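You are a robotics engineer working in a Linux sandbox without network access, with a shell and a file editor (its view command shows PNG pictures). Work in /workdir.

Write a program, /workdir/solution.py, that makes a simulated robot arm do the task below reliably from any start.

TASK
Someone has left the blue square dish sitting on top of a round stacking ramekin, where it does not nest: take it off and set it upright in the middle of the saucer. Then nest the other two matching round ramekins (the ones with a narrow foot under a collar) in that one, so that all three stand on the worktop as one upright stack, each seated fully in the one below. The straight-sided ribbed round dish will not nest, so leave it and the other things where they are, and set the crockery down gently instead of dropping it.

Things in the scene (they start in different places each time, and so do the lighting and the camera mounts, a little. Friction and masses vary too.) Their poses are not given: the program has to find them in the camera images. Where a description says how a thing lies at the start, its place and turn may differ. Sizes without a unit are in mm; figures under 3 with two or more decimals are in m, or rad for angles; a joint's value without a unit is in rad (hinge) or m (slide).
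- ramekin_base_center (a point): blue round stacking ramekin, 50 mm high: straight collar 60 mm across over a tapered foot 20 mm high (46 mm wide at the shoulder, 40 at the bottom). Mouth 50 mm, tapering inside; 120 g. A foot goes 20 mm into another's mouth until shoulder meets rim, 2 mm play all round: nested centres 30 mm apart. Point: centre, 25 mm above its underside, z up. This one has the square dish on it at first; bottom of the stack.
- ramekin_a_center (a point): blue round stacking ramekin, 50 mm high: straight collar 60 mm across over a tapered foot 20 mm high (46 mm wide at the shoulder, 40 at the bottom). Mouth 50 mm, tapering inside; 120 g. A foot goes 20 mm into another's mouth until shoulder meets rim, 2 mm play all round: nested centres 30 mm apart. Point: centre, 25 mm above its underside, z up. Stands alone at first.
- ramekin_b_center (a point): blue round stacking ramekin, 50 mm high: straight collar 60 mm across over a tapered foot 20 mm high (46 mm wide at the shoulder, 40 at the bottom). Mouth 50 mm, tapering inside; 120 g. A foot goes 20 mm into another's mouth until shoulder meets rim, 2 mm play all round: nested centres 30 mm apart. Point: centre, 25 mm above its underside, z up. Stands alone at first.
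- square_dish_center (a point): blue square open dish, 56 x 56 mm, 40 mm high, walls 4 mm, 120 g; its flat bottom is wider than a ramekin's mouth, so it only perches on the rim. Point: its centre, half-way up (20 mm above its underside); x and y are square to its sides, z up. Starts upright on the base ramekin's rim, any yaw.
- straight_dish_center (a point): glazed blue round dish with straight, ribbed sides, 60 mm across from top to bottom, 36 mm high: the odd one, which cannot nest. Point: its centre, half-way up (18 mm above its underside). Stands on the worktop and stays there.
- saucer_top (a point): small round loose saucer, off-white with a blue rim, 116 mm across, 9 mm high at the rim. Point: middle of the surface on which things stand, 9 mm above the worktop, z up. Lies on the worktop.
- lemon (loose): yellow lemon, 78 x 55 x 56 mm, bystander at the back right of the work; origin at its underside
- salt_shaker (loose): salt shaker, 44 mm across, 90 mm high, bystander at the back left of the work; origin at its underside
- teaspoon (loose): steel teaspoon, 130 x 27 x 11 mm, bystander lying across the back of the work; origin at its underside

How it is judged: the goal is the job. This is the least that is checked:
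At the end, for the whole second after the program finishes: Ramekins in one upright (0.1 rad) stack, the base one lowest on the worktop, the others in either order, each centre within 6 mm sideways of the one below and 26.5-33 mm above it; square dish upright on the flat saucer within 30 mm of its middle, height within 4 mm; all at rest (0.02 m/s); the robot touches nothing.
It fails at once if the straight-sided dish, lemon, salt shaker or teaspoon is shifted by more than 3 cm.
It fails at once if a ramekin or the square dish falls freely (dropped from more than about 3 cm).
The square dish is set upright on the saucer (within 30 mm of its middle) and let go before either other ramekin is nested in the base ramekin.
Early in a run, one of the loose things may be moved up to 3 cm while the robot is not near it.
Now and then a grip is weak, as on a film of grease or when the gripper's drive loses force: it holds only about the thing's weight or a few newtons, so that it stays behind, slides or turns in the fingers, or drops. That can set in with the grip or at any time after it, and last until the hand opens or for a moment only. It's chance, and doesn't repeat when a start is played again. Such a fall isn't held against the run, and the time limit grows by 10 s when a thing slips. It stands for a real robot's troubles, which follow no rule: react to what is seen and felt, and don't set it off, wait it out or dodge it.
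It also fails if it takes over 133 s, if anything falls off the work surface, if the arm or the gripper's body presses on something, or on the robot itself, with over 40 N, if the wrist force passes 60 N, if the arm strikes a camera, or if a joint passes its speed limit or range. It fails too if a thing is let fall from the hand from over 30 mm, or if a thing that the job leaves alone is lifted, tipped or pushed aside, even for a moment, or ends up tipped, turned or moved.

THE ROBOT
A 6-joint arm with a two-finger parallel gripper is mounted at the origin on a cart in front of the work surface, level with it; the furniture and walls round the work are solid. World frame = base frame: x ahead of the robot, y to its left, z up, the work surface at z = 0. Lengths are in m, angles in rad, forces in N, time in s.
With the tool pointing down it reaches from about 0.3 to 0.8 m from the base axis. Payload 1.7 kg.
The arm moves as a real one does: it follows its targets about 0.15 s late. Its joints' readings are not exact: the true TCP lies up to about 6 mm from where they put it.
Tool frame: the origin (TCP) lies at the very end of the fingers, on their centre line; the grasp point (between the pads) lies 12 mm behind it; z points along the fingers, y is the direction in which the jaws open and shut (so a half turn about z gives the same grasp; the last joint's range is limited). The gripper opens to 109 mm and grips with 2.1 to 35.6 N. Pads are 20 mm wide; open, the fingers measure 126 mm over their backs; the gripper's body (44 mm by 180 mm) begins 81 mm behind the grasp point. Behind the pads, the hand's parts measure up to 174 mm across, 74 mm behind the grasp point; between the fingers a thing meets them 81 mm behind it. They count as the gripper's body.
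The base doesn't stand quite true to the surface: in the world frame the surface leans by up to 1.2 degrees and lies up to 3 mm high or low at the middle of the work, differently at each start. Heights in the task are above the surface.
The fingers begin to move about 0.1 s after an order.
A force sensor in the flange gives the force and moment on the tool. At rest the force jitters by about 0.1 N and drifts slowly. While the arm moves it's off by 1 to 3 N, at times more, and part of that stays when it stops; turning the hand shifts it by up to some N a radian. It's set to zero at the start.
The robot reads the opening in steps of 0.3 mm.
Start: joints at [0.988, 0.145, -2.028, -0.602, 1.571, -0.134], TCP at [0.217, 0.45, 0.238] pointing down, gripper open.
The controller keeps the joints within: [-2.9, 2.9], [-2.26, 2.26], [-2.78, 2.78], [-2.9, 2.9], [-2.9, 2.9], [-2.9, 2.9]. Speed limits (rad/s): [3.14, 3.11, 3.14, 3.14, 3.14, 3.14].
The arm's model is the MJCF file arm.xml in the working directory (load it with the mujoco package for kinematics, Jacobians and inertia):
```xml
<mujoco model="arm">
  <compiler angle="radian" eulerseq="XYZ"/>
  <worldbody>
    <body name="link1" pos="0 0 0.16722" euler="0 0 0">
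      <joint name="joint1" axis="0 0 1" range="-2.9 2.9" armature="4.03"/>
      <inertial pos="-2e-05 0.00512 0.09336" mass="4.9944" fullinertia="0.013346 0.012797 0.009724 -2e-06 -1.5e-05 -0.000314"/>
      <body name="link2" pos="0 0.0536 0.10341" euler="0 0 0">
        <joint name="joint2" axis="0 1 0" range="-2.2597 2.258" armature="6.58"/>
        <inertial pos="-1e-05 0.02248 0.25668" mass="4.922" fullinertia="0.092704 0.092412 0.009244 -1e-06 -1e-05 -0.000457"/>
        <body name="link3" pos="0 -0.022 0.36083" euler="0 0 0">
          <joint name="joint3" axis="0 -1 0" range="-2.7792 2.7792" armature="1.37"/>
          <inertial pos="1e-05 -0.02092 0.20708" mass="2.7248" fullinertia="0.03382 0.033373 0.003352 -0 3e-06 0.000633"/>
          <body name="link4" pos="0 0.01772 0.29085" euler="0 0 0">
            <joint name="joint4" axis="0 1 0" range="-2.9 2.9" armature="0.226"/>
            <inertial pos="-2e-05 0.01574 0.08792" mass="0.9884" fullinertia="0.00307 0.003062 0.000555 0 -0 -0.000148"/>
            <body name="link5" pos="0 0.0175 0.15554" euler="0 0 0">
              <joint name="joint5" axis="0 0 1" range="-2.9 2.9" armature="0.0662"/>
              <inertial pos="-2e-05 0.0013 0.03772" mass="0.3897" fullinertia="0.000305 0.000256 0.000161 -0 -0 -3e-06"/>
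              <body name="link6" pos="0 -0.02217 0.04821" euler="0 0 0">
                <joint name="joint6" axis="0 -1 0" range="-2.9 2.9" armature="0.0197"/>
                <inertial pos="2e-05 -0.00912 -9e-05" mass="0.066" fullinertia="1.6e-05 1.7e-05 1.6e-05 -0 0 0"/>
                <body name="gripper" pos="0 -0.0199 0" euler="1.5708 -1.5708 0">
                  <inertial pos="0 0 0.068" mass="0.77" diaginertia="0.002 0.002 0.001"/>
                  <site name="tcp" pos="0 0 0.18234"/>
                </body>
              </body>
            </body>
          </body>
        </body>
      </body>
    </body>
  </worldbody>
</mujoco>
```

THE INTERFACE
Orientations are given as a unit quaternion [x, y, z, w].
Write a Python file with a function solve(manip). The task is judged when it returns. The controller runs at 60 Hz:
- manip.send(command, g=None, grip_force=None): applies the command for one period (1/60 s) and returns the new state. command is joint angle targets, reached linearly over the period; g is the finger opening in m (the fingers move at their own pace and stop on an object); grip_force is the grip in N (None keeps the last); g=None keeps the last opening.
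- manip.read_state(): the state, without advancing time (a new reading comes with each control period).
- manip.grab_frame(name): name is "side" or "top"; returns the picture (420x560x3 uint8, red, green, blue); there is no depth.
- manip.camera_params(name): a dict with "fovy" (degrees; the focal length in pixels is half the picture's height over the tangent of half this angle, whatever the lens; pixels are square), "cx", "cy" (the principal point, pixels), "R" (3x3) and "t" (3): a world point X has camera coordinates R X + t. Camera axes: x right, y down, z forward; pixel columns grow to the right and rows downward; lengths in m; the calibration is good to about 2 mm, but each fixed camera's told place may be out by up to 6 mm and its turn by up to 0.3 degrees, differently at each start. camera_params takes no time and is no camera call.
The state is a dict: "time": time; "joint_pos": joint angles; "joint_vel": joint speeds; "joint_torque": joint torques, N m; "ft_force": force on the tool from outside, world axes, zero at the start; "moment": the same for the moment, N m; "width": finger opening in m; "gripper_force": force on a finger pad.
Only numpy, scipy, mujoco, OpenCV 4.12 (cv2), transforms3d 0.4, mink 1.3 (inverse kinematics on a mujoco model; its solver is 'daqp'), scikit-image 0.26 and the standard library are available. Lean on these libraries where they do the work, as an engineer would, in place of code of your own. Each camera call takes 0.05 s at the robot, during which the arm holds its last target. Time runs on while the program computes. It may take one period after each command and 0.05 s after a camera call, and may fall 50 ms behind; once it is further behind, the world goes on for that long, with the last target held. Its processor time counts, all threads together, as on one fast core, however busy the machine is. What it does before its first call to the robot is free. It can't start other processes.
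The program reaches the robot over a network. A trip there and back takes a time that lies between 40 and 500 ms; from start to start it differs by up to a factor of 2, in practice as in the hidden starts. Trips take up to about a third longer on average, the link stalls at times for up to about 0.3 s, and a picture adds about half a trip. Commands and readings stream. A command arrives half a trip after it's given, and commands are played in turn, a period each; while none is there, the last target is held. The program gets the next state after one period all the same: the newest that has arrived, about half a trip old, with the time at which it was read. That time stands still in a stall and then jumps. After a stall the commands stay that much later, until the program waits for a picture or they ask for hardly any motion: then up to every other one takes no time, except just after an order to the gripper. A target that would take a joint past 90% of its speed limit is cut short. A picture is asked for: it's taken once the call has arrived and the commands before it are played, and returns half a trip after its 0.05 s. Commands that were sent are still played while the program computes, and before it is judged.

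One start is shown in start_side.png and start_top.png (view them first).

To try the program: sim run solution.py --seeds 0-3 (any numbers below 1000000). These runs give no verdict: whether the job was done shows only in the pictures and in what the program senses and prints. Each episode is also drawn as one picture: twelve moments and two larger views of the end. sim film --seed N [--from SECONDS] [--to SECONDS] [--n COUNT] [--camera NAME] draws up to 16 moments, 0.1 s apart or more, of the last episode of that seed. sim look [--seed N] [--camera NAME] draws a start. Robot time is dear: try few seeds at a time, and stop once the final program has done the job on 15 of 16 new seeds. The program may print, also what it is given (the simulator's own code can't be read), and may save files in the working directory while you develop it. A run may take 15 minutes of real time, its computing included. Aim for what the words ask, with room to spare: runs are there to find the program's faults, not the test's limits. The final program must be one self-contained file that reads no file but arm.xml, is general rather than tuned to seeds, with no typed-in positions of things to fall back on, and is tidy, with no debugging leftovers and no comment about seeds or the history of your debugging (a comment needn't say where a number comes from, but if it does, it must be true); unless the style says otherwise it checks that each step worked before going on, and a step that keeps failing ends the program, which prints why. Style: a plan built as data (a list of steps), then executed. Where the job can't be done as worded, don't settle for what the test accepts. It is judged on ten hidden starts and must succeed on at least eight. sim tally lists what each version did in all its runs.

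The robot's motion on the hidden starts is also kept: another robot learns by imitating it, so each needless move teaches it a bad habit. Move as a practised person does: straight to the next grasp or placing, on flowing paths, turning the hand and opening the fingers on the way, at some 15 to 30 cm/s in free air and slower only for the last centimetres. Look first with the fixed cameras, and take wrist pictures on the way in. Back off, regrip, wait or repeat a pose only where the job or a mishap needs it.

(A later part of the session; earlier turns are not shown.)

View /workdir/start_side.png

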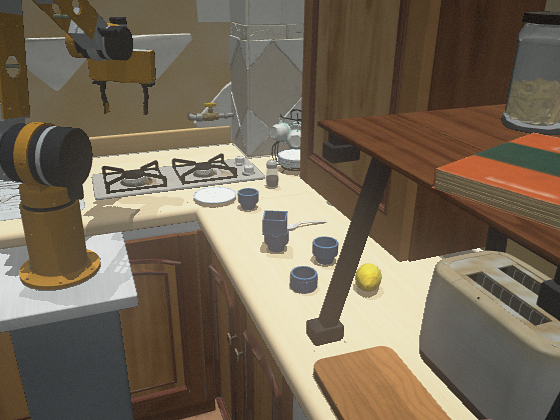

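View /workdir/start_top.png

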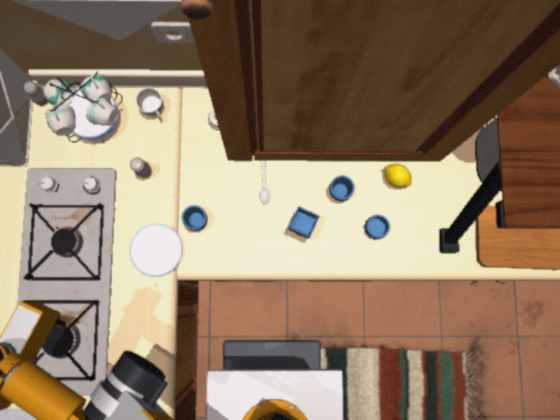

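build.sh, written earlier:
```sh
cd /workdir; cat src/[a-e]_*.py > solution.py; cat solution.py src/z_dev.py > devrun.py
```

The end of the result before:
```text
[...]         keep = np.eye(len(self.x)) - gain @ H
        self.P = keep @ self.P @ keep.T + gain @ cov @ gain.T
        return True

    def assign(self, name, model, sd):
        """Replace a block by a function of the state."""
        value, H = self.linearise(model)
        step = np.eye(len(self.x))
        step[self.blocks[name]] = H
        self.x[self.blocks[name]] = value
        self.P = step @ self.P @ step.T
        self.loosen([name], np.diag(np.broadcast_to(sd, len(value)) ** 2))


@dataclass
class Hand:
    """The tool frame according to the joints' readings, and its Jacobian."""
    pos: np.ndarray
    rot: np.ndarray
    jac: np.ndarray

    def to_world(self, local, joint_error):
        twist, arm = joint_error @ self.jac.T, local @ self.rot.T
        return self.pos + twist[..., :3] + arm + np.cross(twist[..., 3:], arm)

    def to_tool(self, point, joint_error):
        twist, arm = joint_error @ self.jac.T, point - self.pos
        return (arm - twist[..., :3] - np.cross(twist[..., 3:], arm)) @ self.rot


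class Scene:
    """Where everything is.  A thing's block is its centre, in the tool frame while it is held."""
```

```bash
cd /workdir && sim run solution.py --seeds 100-107 2>&1 | tail -60
```

```text
seed 100: ran (37.95 s, 0.33 s of it while the program computed)
  peaks (forces smoothed over 0.04 s; joint_speed as a share of its limit): {'wrist_N': 10.27, 'joint_speed': 0.4}
  printed:
    15.1 s, carry (ramekin A onto base ramekin): it slipped out of the fingers
    Done: the dish is on the saucer and the ramekins are nested.
seed 101: ran (32.13 s, 0.1 s of it while the program computed)
  peaks (forces smoothed over 0.04 s; joint_speed as a share of its limit): {'wrist_N': 10.91, 'joint_speed': 0.2}
  printed:
    Done: the dish is on the saucer and the ramekins are nested.
seed 102: ran (28.37 s, 0.08 s of it while the program computed)
  peaks (forces smoothed over 0.04 s; joint_speed as a share of its limit): {'wrist_N': 11.64, 'joint_speed': 0.24}
  printed:
    Done: the dish is on the saucer and the ramekins are nested.
seed 103: ran (31.79 s, 0.08 s of it while the program computed)
  peaks (forces smoothed over 0.04 s; joint_speed as a share of its limit): {'wrist_N': 7.66, 'joint_speed': 0.32}
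  printed:
    Done: the dish is on the saucer and the ramekins are nested.
seed 104: ran (28.63 s, 0.08 s of it while the program computed)
  peaks (forces smoothed over 0.04 s; joint_speed as a share of its limit): {'wrist_N': 6.89, 'joint_speed': 0.2}
  printed:
    Done: the dish is on the saucer and the ramekins are nested.
seed 105: ran (33.12 s, 0.1 s of it while the program computed)
  peaks (forces smoothed over 0.04 s; joint_speed as a share of its limit): {'wrist_N': 7.96, 'joint_speed': 0.26}
  printed:
    Done: the dish is on the saucer and the ramekins are nested.
seed 106: ran (27.9 s, 0.12 s of it while the program computed)
  peaks (forces smoothed over 0.04 s; joint_speed as a share of its limit): {'wrist_N': 20.75, 'joint_speed': 0.38}
  printed:
    Done: the dish is on the saucer and the ramekins are nested.
seed 107: ran (31.63 s, 0.09 s of it while the program computed)
  peaks (forces smoothed over 0.04 s; joint_speed as a share of its limit): {'wrist_N': 13.43, 'joint_speed': 0.34}
  printed:
    Done: the dish is on the saucer and the ramekins are nested.
seed 100 drawn, picture: /workdir/pics/film_62_100.png
seed 101 drawn, picture: /workdir/pics/film_62_101.png
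seed 102 drawn, picture: /workdir/pics/film_62_102.png
seed 103 drawn, picture: /workdir/pics/film_62_103.png
seed 104 drawn, picture: /workdir/pics/film_62_104.png
seed 105 drawn, picture: /workdir/pics/film_62_105.png
seed 106 drawn, picture: /workdir/pics/film_62_106.png
seed 107 drawn, picture: /workdir/pics/film_62_107.png
8 run
```

```bash
cd /workdir && sim run solution.py --seeds 108-115 2>&1 | tail -60
cat > mont.py <<'E'
import sys,glob,cv2,numpy as np
out=sys.argv[1]; ims=[]
for s in sys.argv[2:]:
    f=sorted(glob.glob(f'pics/film_*_{s}.png'),key=lambda p:int(p.split('_')[1]))[-1]
    im=cv2.imread(f)[-450:]
    cv2.putText(im,s,(10,60),0,1.2,(0,0,255),2); ims.append(im)
cv2.imwrite(out,np.vstack(ims))
E
python mont.py e1.png 100 101 102 103; python mont.py e2.png 104 105 106 107; python mont.py e3.png 108 109 110 111; python mont.py e4.png 112 113 114 115
```

```text
seed 108: ran (33.37 s, 0.08 s of it while the program computed)
  peaks (forces smoothed over 0.04 s; joint_speed as a share of its limit): {'wrist_N': 9.08, 'joint_speed': 0.25}
  printed:
    Done: the dish is on the saucer and the ramekins are nested.
seed 109: ran (28.37 s, 2.0 s of it while the program computed)
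  peaks (forces smoothed over 0.04 s; joint_speed as a share of its limit): {'wrist_N': 10.18, 'joint_speed': 0.48}
  printed:
    18.0 s, release (ramekin B onto base ramekin): it is not seated where it was put
    Stopped: the ramekin B cannot be found upright or on its side
seed 110: ran (31.87 s, 2.17 s of it while the program computed)
  peaks (forces smoothed over 0.04 s; joint_speed as a share of its limit): {'wrist_N': 6.02, 'joint_speed': 0.28}
  printed:
    19.9 s, release (ramekin B onto base ramekin): it is not seated where it was put
    Stopped: the ramekin B cannot be found upright or on its side
seed 111: ran (36.87 s, 0.41 s of it while the program computed)
  peaks (forces smoothed over 0.04 s; joint_speed as a share of its limit): {'wrist_N': 6.56, 'joint_speed': 0.26}
  printed:
    25.8 s, carry (ramekin A onto ramekin B): it slipped out of the fingers
    Done: the dish is on the saucer and the ramekins are nested.
seed 112: ran (27.42 s, 0.07 s of it while the program computed)
  peaks (forces smoothed over 0.04 s; joint_speed as a share of its limit): {'wrist_N': 17.34, 'joint_speed': 0.25}
  printed:
    Done: the dish is on the saucer and the ramekins are nested.
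seed 113: ran (33.27 s, 0.09 s of it while the program computed)
  peaks (forces smoothed over 0.04 s; joint_speed as a share of its limit): {'wrist_N': 7.87, 'joint_speed': 0.49}
  printed:
    Done: the dish is on the saucer and the ramekins are nested.
seed 114: ran (29.76 s, 0.08 s of it while the program computed)
  peaks (forces smoothed over 0.04 s; joint_speed as a share of its limit): {'wrist_N': 10.14, 'joint_speed': 0.25}
  printed:
    Done: the dish is on the saucer and the ramekins are nested.
seed 115: ran (33.05 s, 0.08 s of it while the program computed)
  peaks (forces smoothed over 0.04 s; joint_speed as a share of its limit): {'wrist_N': 7.85, 'joint_speed': 0.21}
  printed:
    Done: the dish is on the saucer and the ramekins are nested.
seed 108 drawn, picture: /workdir/pics/film_70_108.png
seed 109 drawn, picture: /workdir/pics/film_70_109.png
seed 110 drawn, picture: /workdir/pics/film_70_110.png
seed 111 drawn, picture: /workdir/pics/film_70_111.png
seed 112 drawn, picture: /workdir/pics/film_70_112.png
seed 113 drawn, picture: /workdir/pics/film_70_113.png
seed 114 drawn, picture: /workdir/pics/film_70_114.png
seed 115 drawn, picture: /workdir/pics/film_70_115.png
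8 run
```

View /workdir/pics/film_70_109.png

View /workdir/pics/film_70_110.png

```bash
cd /workdir && cat src/z_dev.py rv.py replay.py build.sh; ls data | tail -5
```

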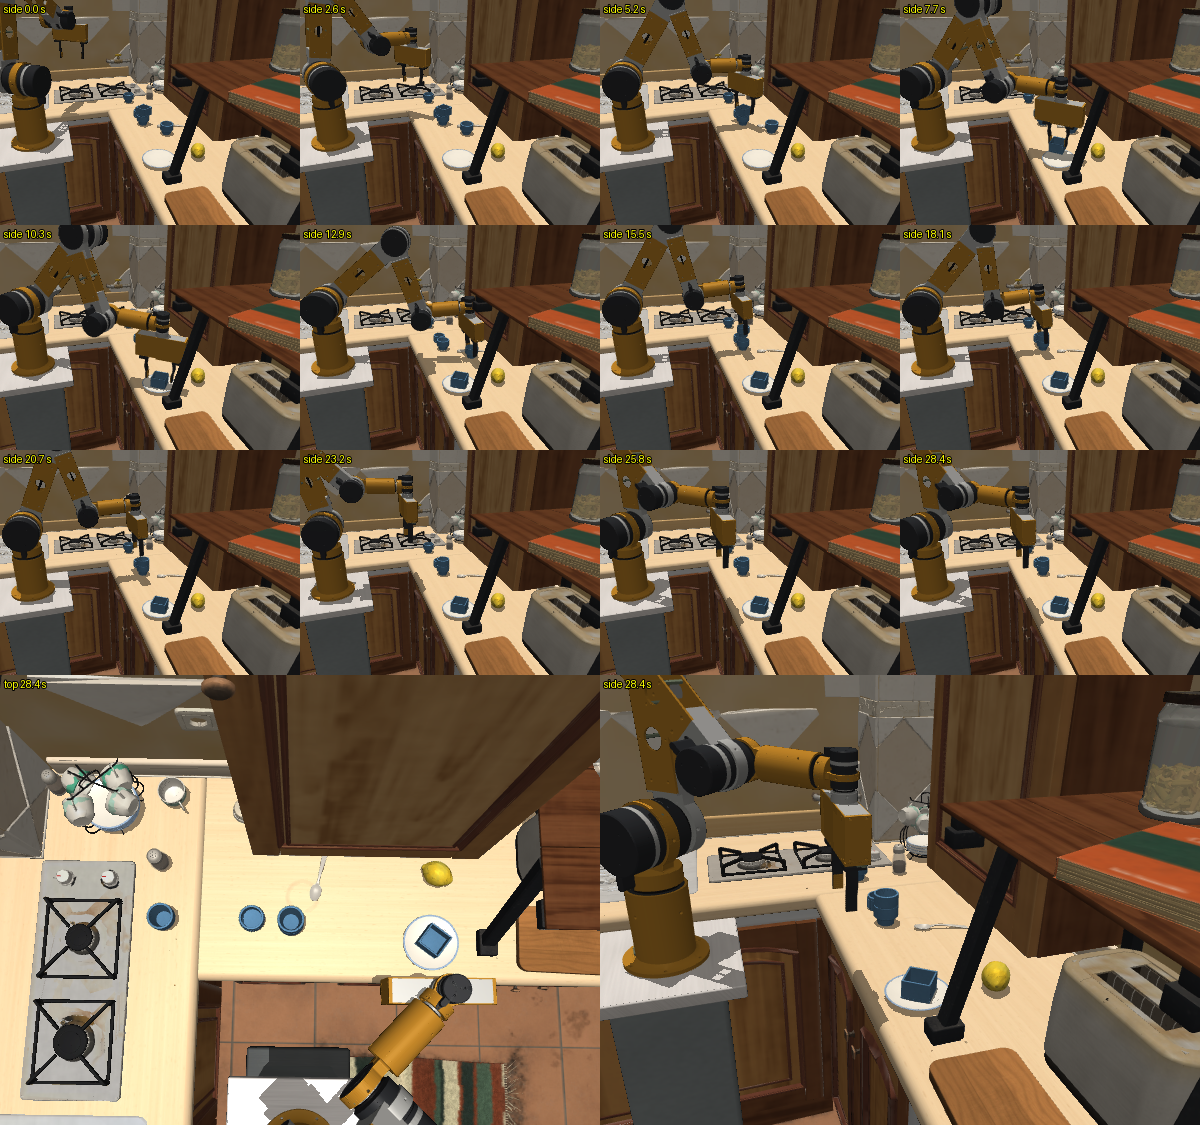

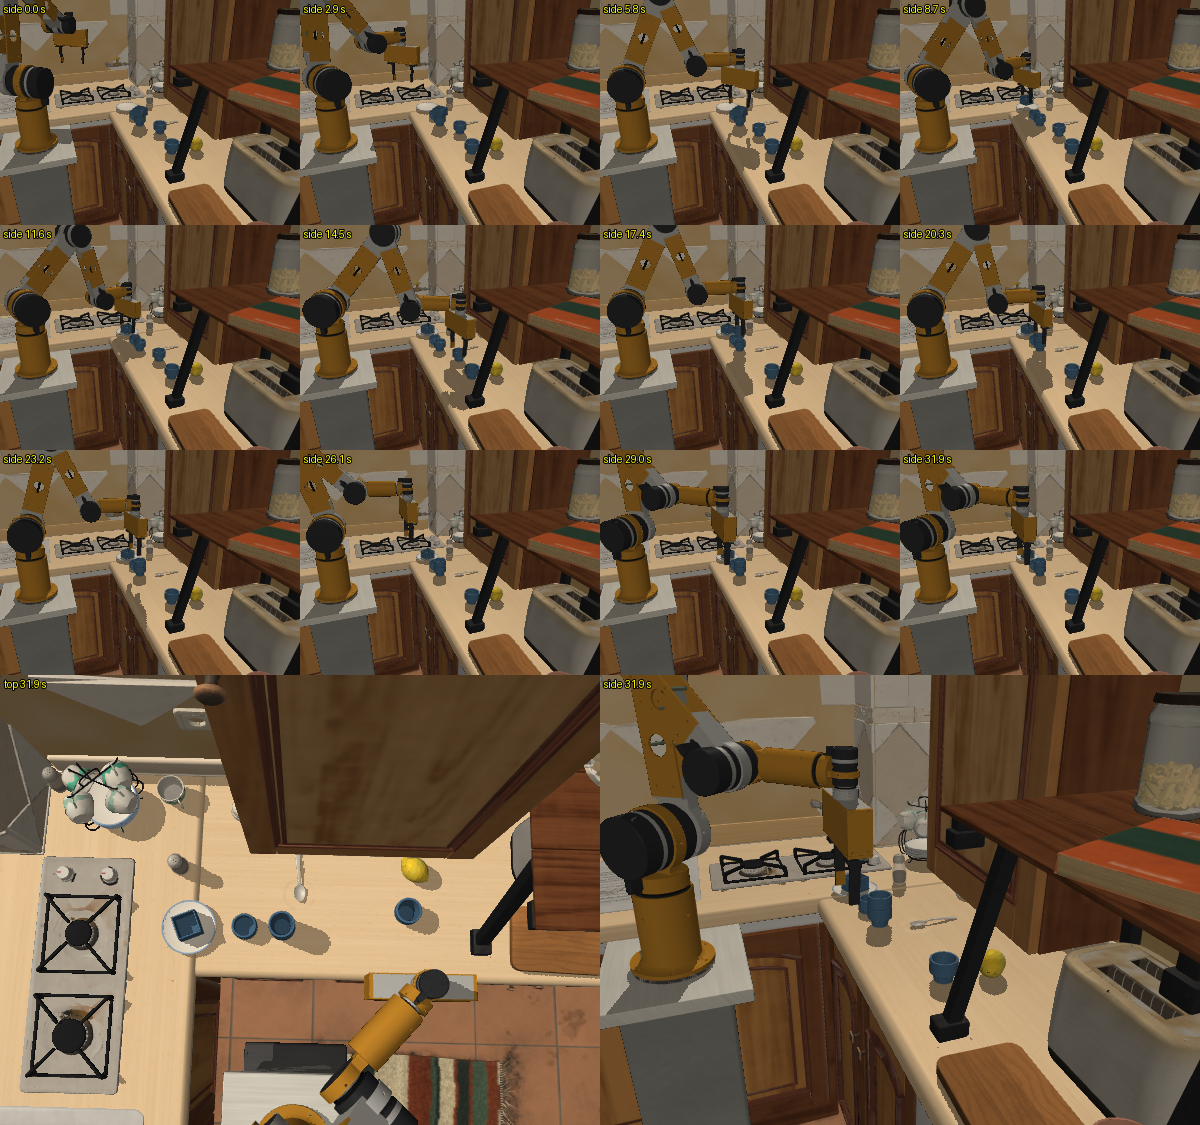

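```text


import pickle, time, traceback
np.set_printoptions(linewidth=200, suppress=True, precision=2)
class _Rec:
    def __init__(s, m): s.m=m; s.log=[]; s.frames=[]; s.ev=[]; s.t=0
    def send(s, q, g=None, f=None):
        q,g,f=_tamper(s,q,g,f)
        st=s.m.send(q,g,f); s.log.append((np.array(q),g,st)); s.t=st['time']; return st
    def read_state(s): return s.m.read_state()
    def camera_params(s,n): return s.m.camera_params(n)
    def grab_frame(s,n):
        im=s.m.grab_frame(n); st=s.m.read_state(); s.t=st['time']; s.frames.append((n,im,st)); return im
def _tamper(s,q,g,f): return q,g,f
_solve=solve
_rel=Job.release
def release(self,name,support):
    self.scene.hand=self.arm.hand(); print('  gap',name,round(self.scene.gap(name,support)*1e3,1),'lean %.2f'%self.arm.pose[4]); return _rel(self,name,support)
Job.release=release
def solve(manip):
    r=_Rec(manip); keep={}
    acc,mhm,upd=Scene.accept,Scene.may_have_moved,Scene.update
    line=[]
    def accept(self,view,names,s,gate=4.0):
        ok=acc(self,view,names,s,gate); line.append('%s(%.1f,%.1f|%.2f%s)%s'%('+'.join(names),*s.shift,s.share,' a%.2f/%.2f'%(s.angle,s.angle_sd) if names==[self.held] else '','' if ok else 'REJ')); return ok
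    def update(self,view,pic):
        line.clear(); before=copy.deepcopy(self); o=upd(self,view,pic); r.ev.append((len(r.frames)-1,before,copy.deepcopy(self)))
        L=' '.join(line)
        if _VERB or 'REJ' in L: print('  %.1f %s %s'%(r.t,view,L if _VERB else [x for x in line if 'REJ' in x]), 'hand',self.belief.part(self.held)*1e3 if self.held else '')
        return o
    Scene.accept=accept; Scene.update=update
    try: _solve(r)
    except Exception: print(traceback.format_exc())
    finally: Scene.accept=acc; Scene.update=upd
    run=0;last=None
    for q,g,st in r.log:
        weak=g==0 and 0.05<st['width']<0.0595 and st['gripper_force']<9
        run=run+1 if weak else 0
        if run==12: print('WEAK at %.1f force %.1f'%(st['time'],st['gripper_force']))
    if r.ev:
        sc=r.ev[-1][2]; print('end %.1f'%r.t,{n:(sc.centre(n)*1e3).round(1).tolist() for n in sc.things})
    ev=[(i,)+tuple({'x':s.belief.x,'blocks':s.belief.blocks,'P':s.belief.P,'held':s.held,'hand':vars(s.hand),'things':{n:(t.turn,t.on) for n,t in s.things.items()}} for s in (a,b)) for i,a,b in r.ev]
    name='/workdir/data/r_%d.pkl'%time.time_ns(); print(name)
    pickle.dump({'log':r.log,'frames':r.frames,'ev':ev,'par':{c:manip.camera_params(c) for c in('top','side')}},open(name,'wb'))
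_VERB=False
import sys,pickle,glob,cv2,numpy as np
exec(open('solution.py').read())
np.set_printoptions(linewidth=220,suppress=True,precision=2)
def load(a):
    return pickle.load(open([f for f in sorted(glob.glob('data/r_*')) if a in f][-1] if not a.startswith('-') else sorted(glob.glob('data/r_*'))[int(a)],'rb'))
def scene_of(r,s):
    sc=Scene({c:Camera(r['par'][c]) for c in('top','side')},Hand(**s['hand']));sc.belief.x=s['x'].copy();sc.belief.P=s['P'].copy();sc.belief.blocks=s['blocks'];sc.held=s['held']
    sc.things={n:Thing({'dish':SQUARE,'saucer':SAUCER,'ribbed':RIBBED}.get(n,RAMEKIN),t,o) for n,(t,o) in s['things'].items()};return sc
def draw(sc,view,rgb,k=3):
    im=cv2.resize(rgb[...,::-1],None,fx=k,fy=k,interpolation=cv2.INTER_CUBIC)
    for n in sc.things:
        H=sc.hulls(view,[n]);p,_,_=outline(H,H)
        for u in p[::2]: cv2.circle(im,tuple(np.int32((u+.5)*k-.5)),1,(0,0,255) if n=='ribbed' else (0,200,0),-1)
    return im
if __name__=='__main__':
  r=load(sys.argv[1])
  if sys.argv[2]=='log':
    K=Kinematics()
    for q,g,s in r['log'][::int(sys.argv[5]) if len(sys.argv)>5 else 4]:
        if float(sys.argv[3])<=s['time']<=float(sys.argv[4]): print('%.2f'%s['time'],K.hand(q).pos*1e3,K.hand(s['joint_pos']).pos*1e3,s['ft_force'],s['moment'],g,'%.1f %.1f'%(s['width']*1e3,s['gripper_force']))
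  else:
    v=sys.argv[2];T=[]
    for i,a,b in r['ev']:
        n,im,st=r['frames'][i]
        if n==v:
            t=draw(scene_of(r,b),v,im);t=t[400:1000,540:1040] if v=='side' else t[420:900,330:1330];t=t.copy();cv2.putText(t,'%.1f'%st['time'],(5,25),0,.8,(0,0,255),2);T.append(t)
    c=4 if v=='side' else 2
    T=T[-(12 if v=='side' else 8):]
    while len(T)%c:T.append(T[0]*0)
    cv2.imwrite('m1.png',np.vstack([np.hstack(T[i:i+c]) for i in range(0,len(T),c)]))
from rv import *
for a in sys.argv[1:]:
  r=load(a)
  for i,a,b in r['ev']:
    n,im,st=r['frames'][i];sc=scene_of(r,a);old={k:sc.centre(k).copy() for k in sc.things};seen=sc.update(n,Picture(im))
    print('%.1f'%st['time'],n,seen,{k:((sc.centre(k)-old[k])*1e3).round(1).tolist() for k in old if np.linalg.norm(sc.centre(k)-old[k])>.003})
cd /workdir; cat src/[a-e]_*.py > solution.py; cat solution.py src/z_dev.py > devrun.py
cat devrun.py src/y_drop.py > droprun.py
r_1799221829125943496.pkl
r_1799221969498886799.pkl
r_1799221993527890926.pkl
r_1799222002842137145.pkl
r_1799222023644110316.pkl
```

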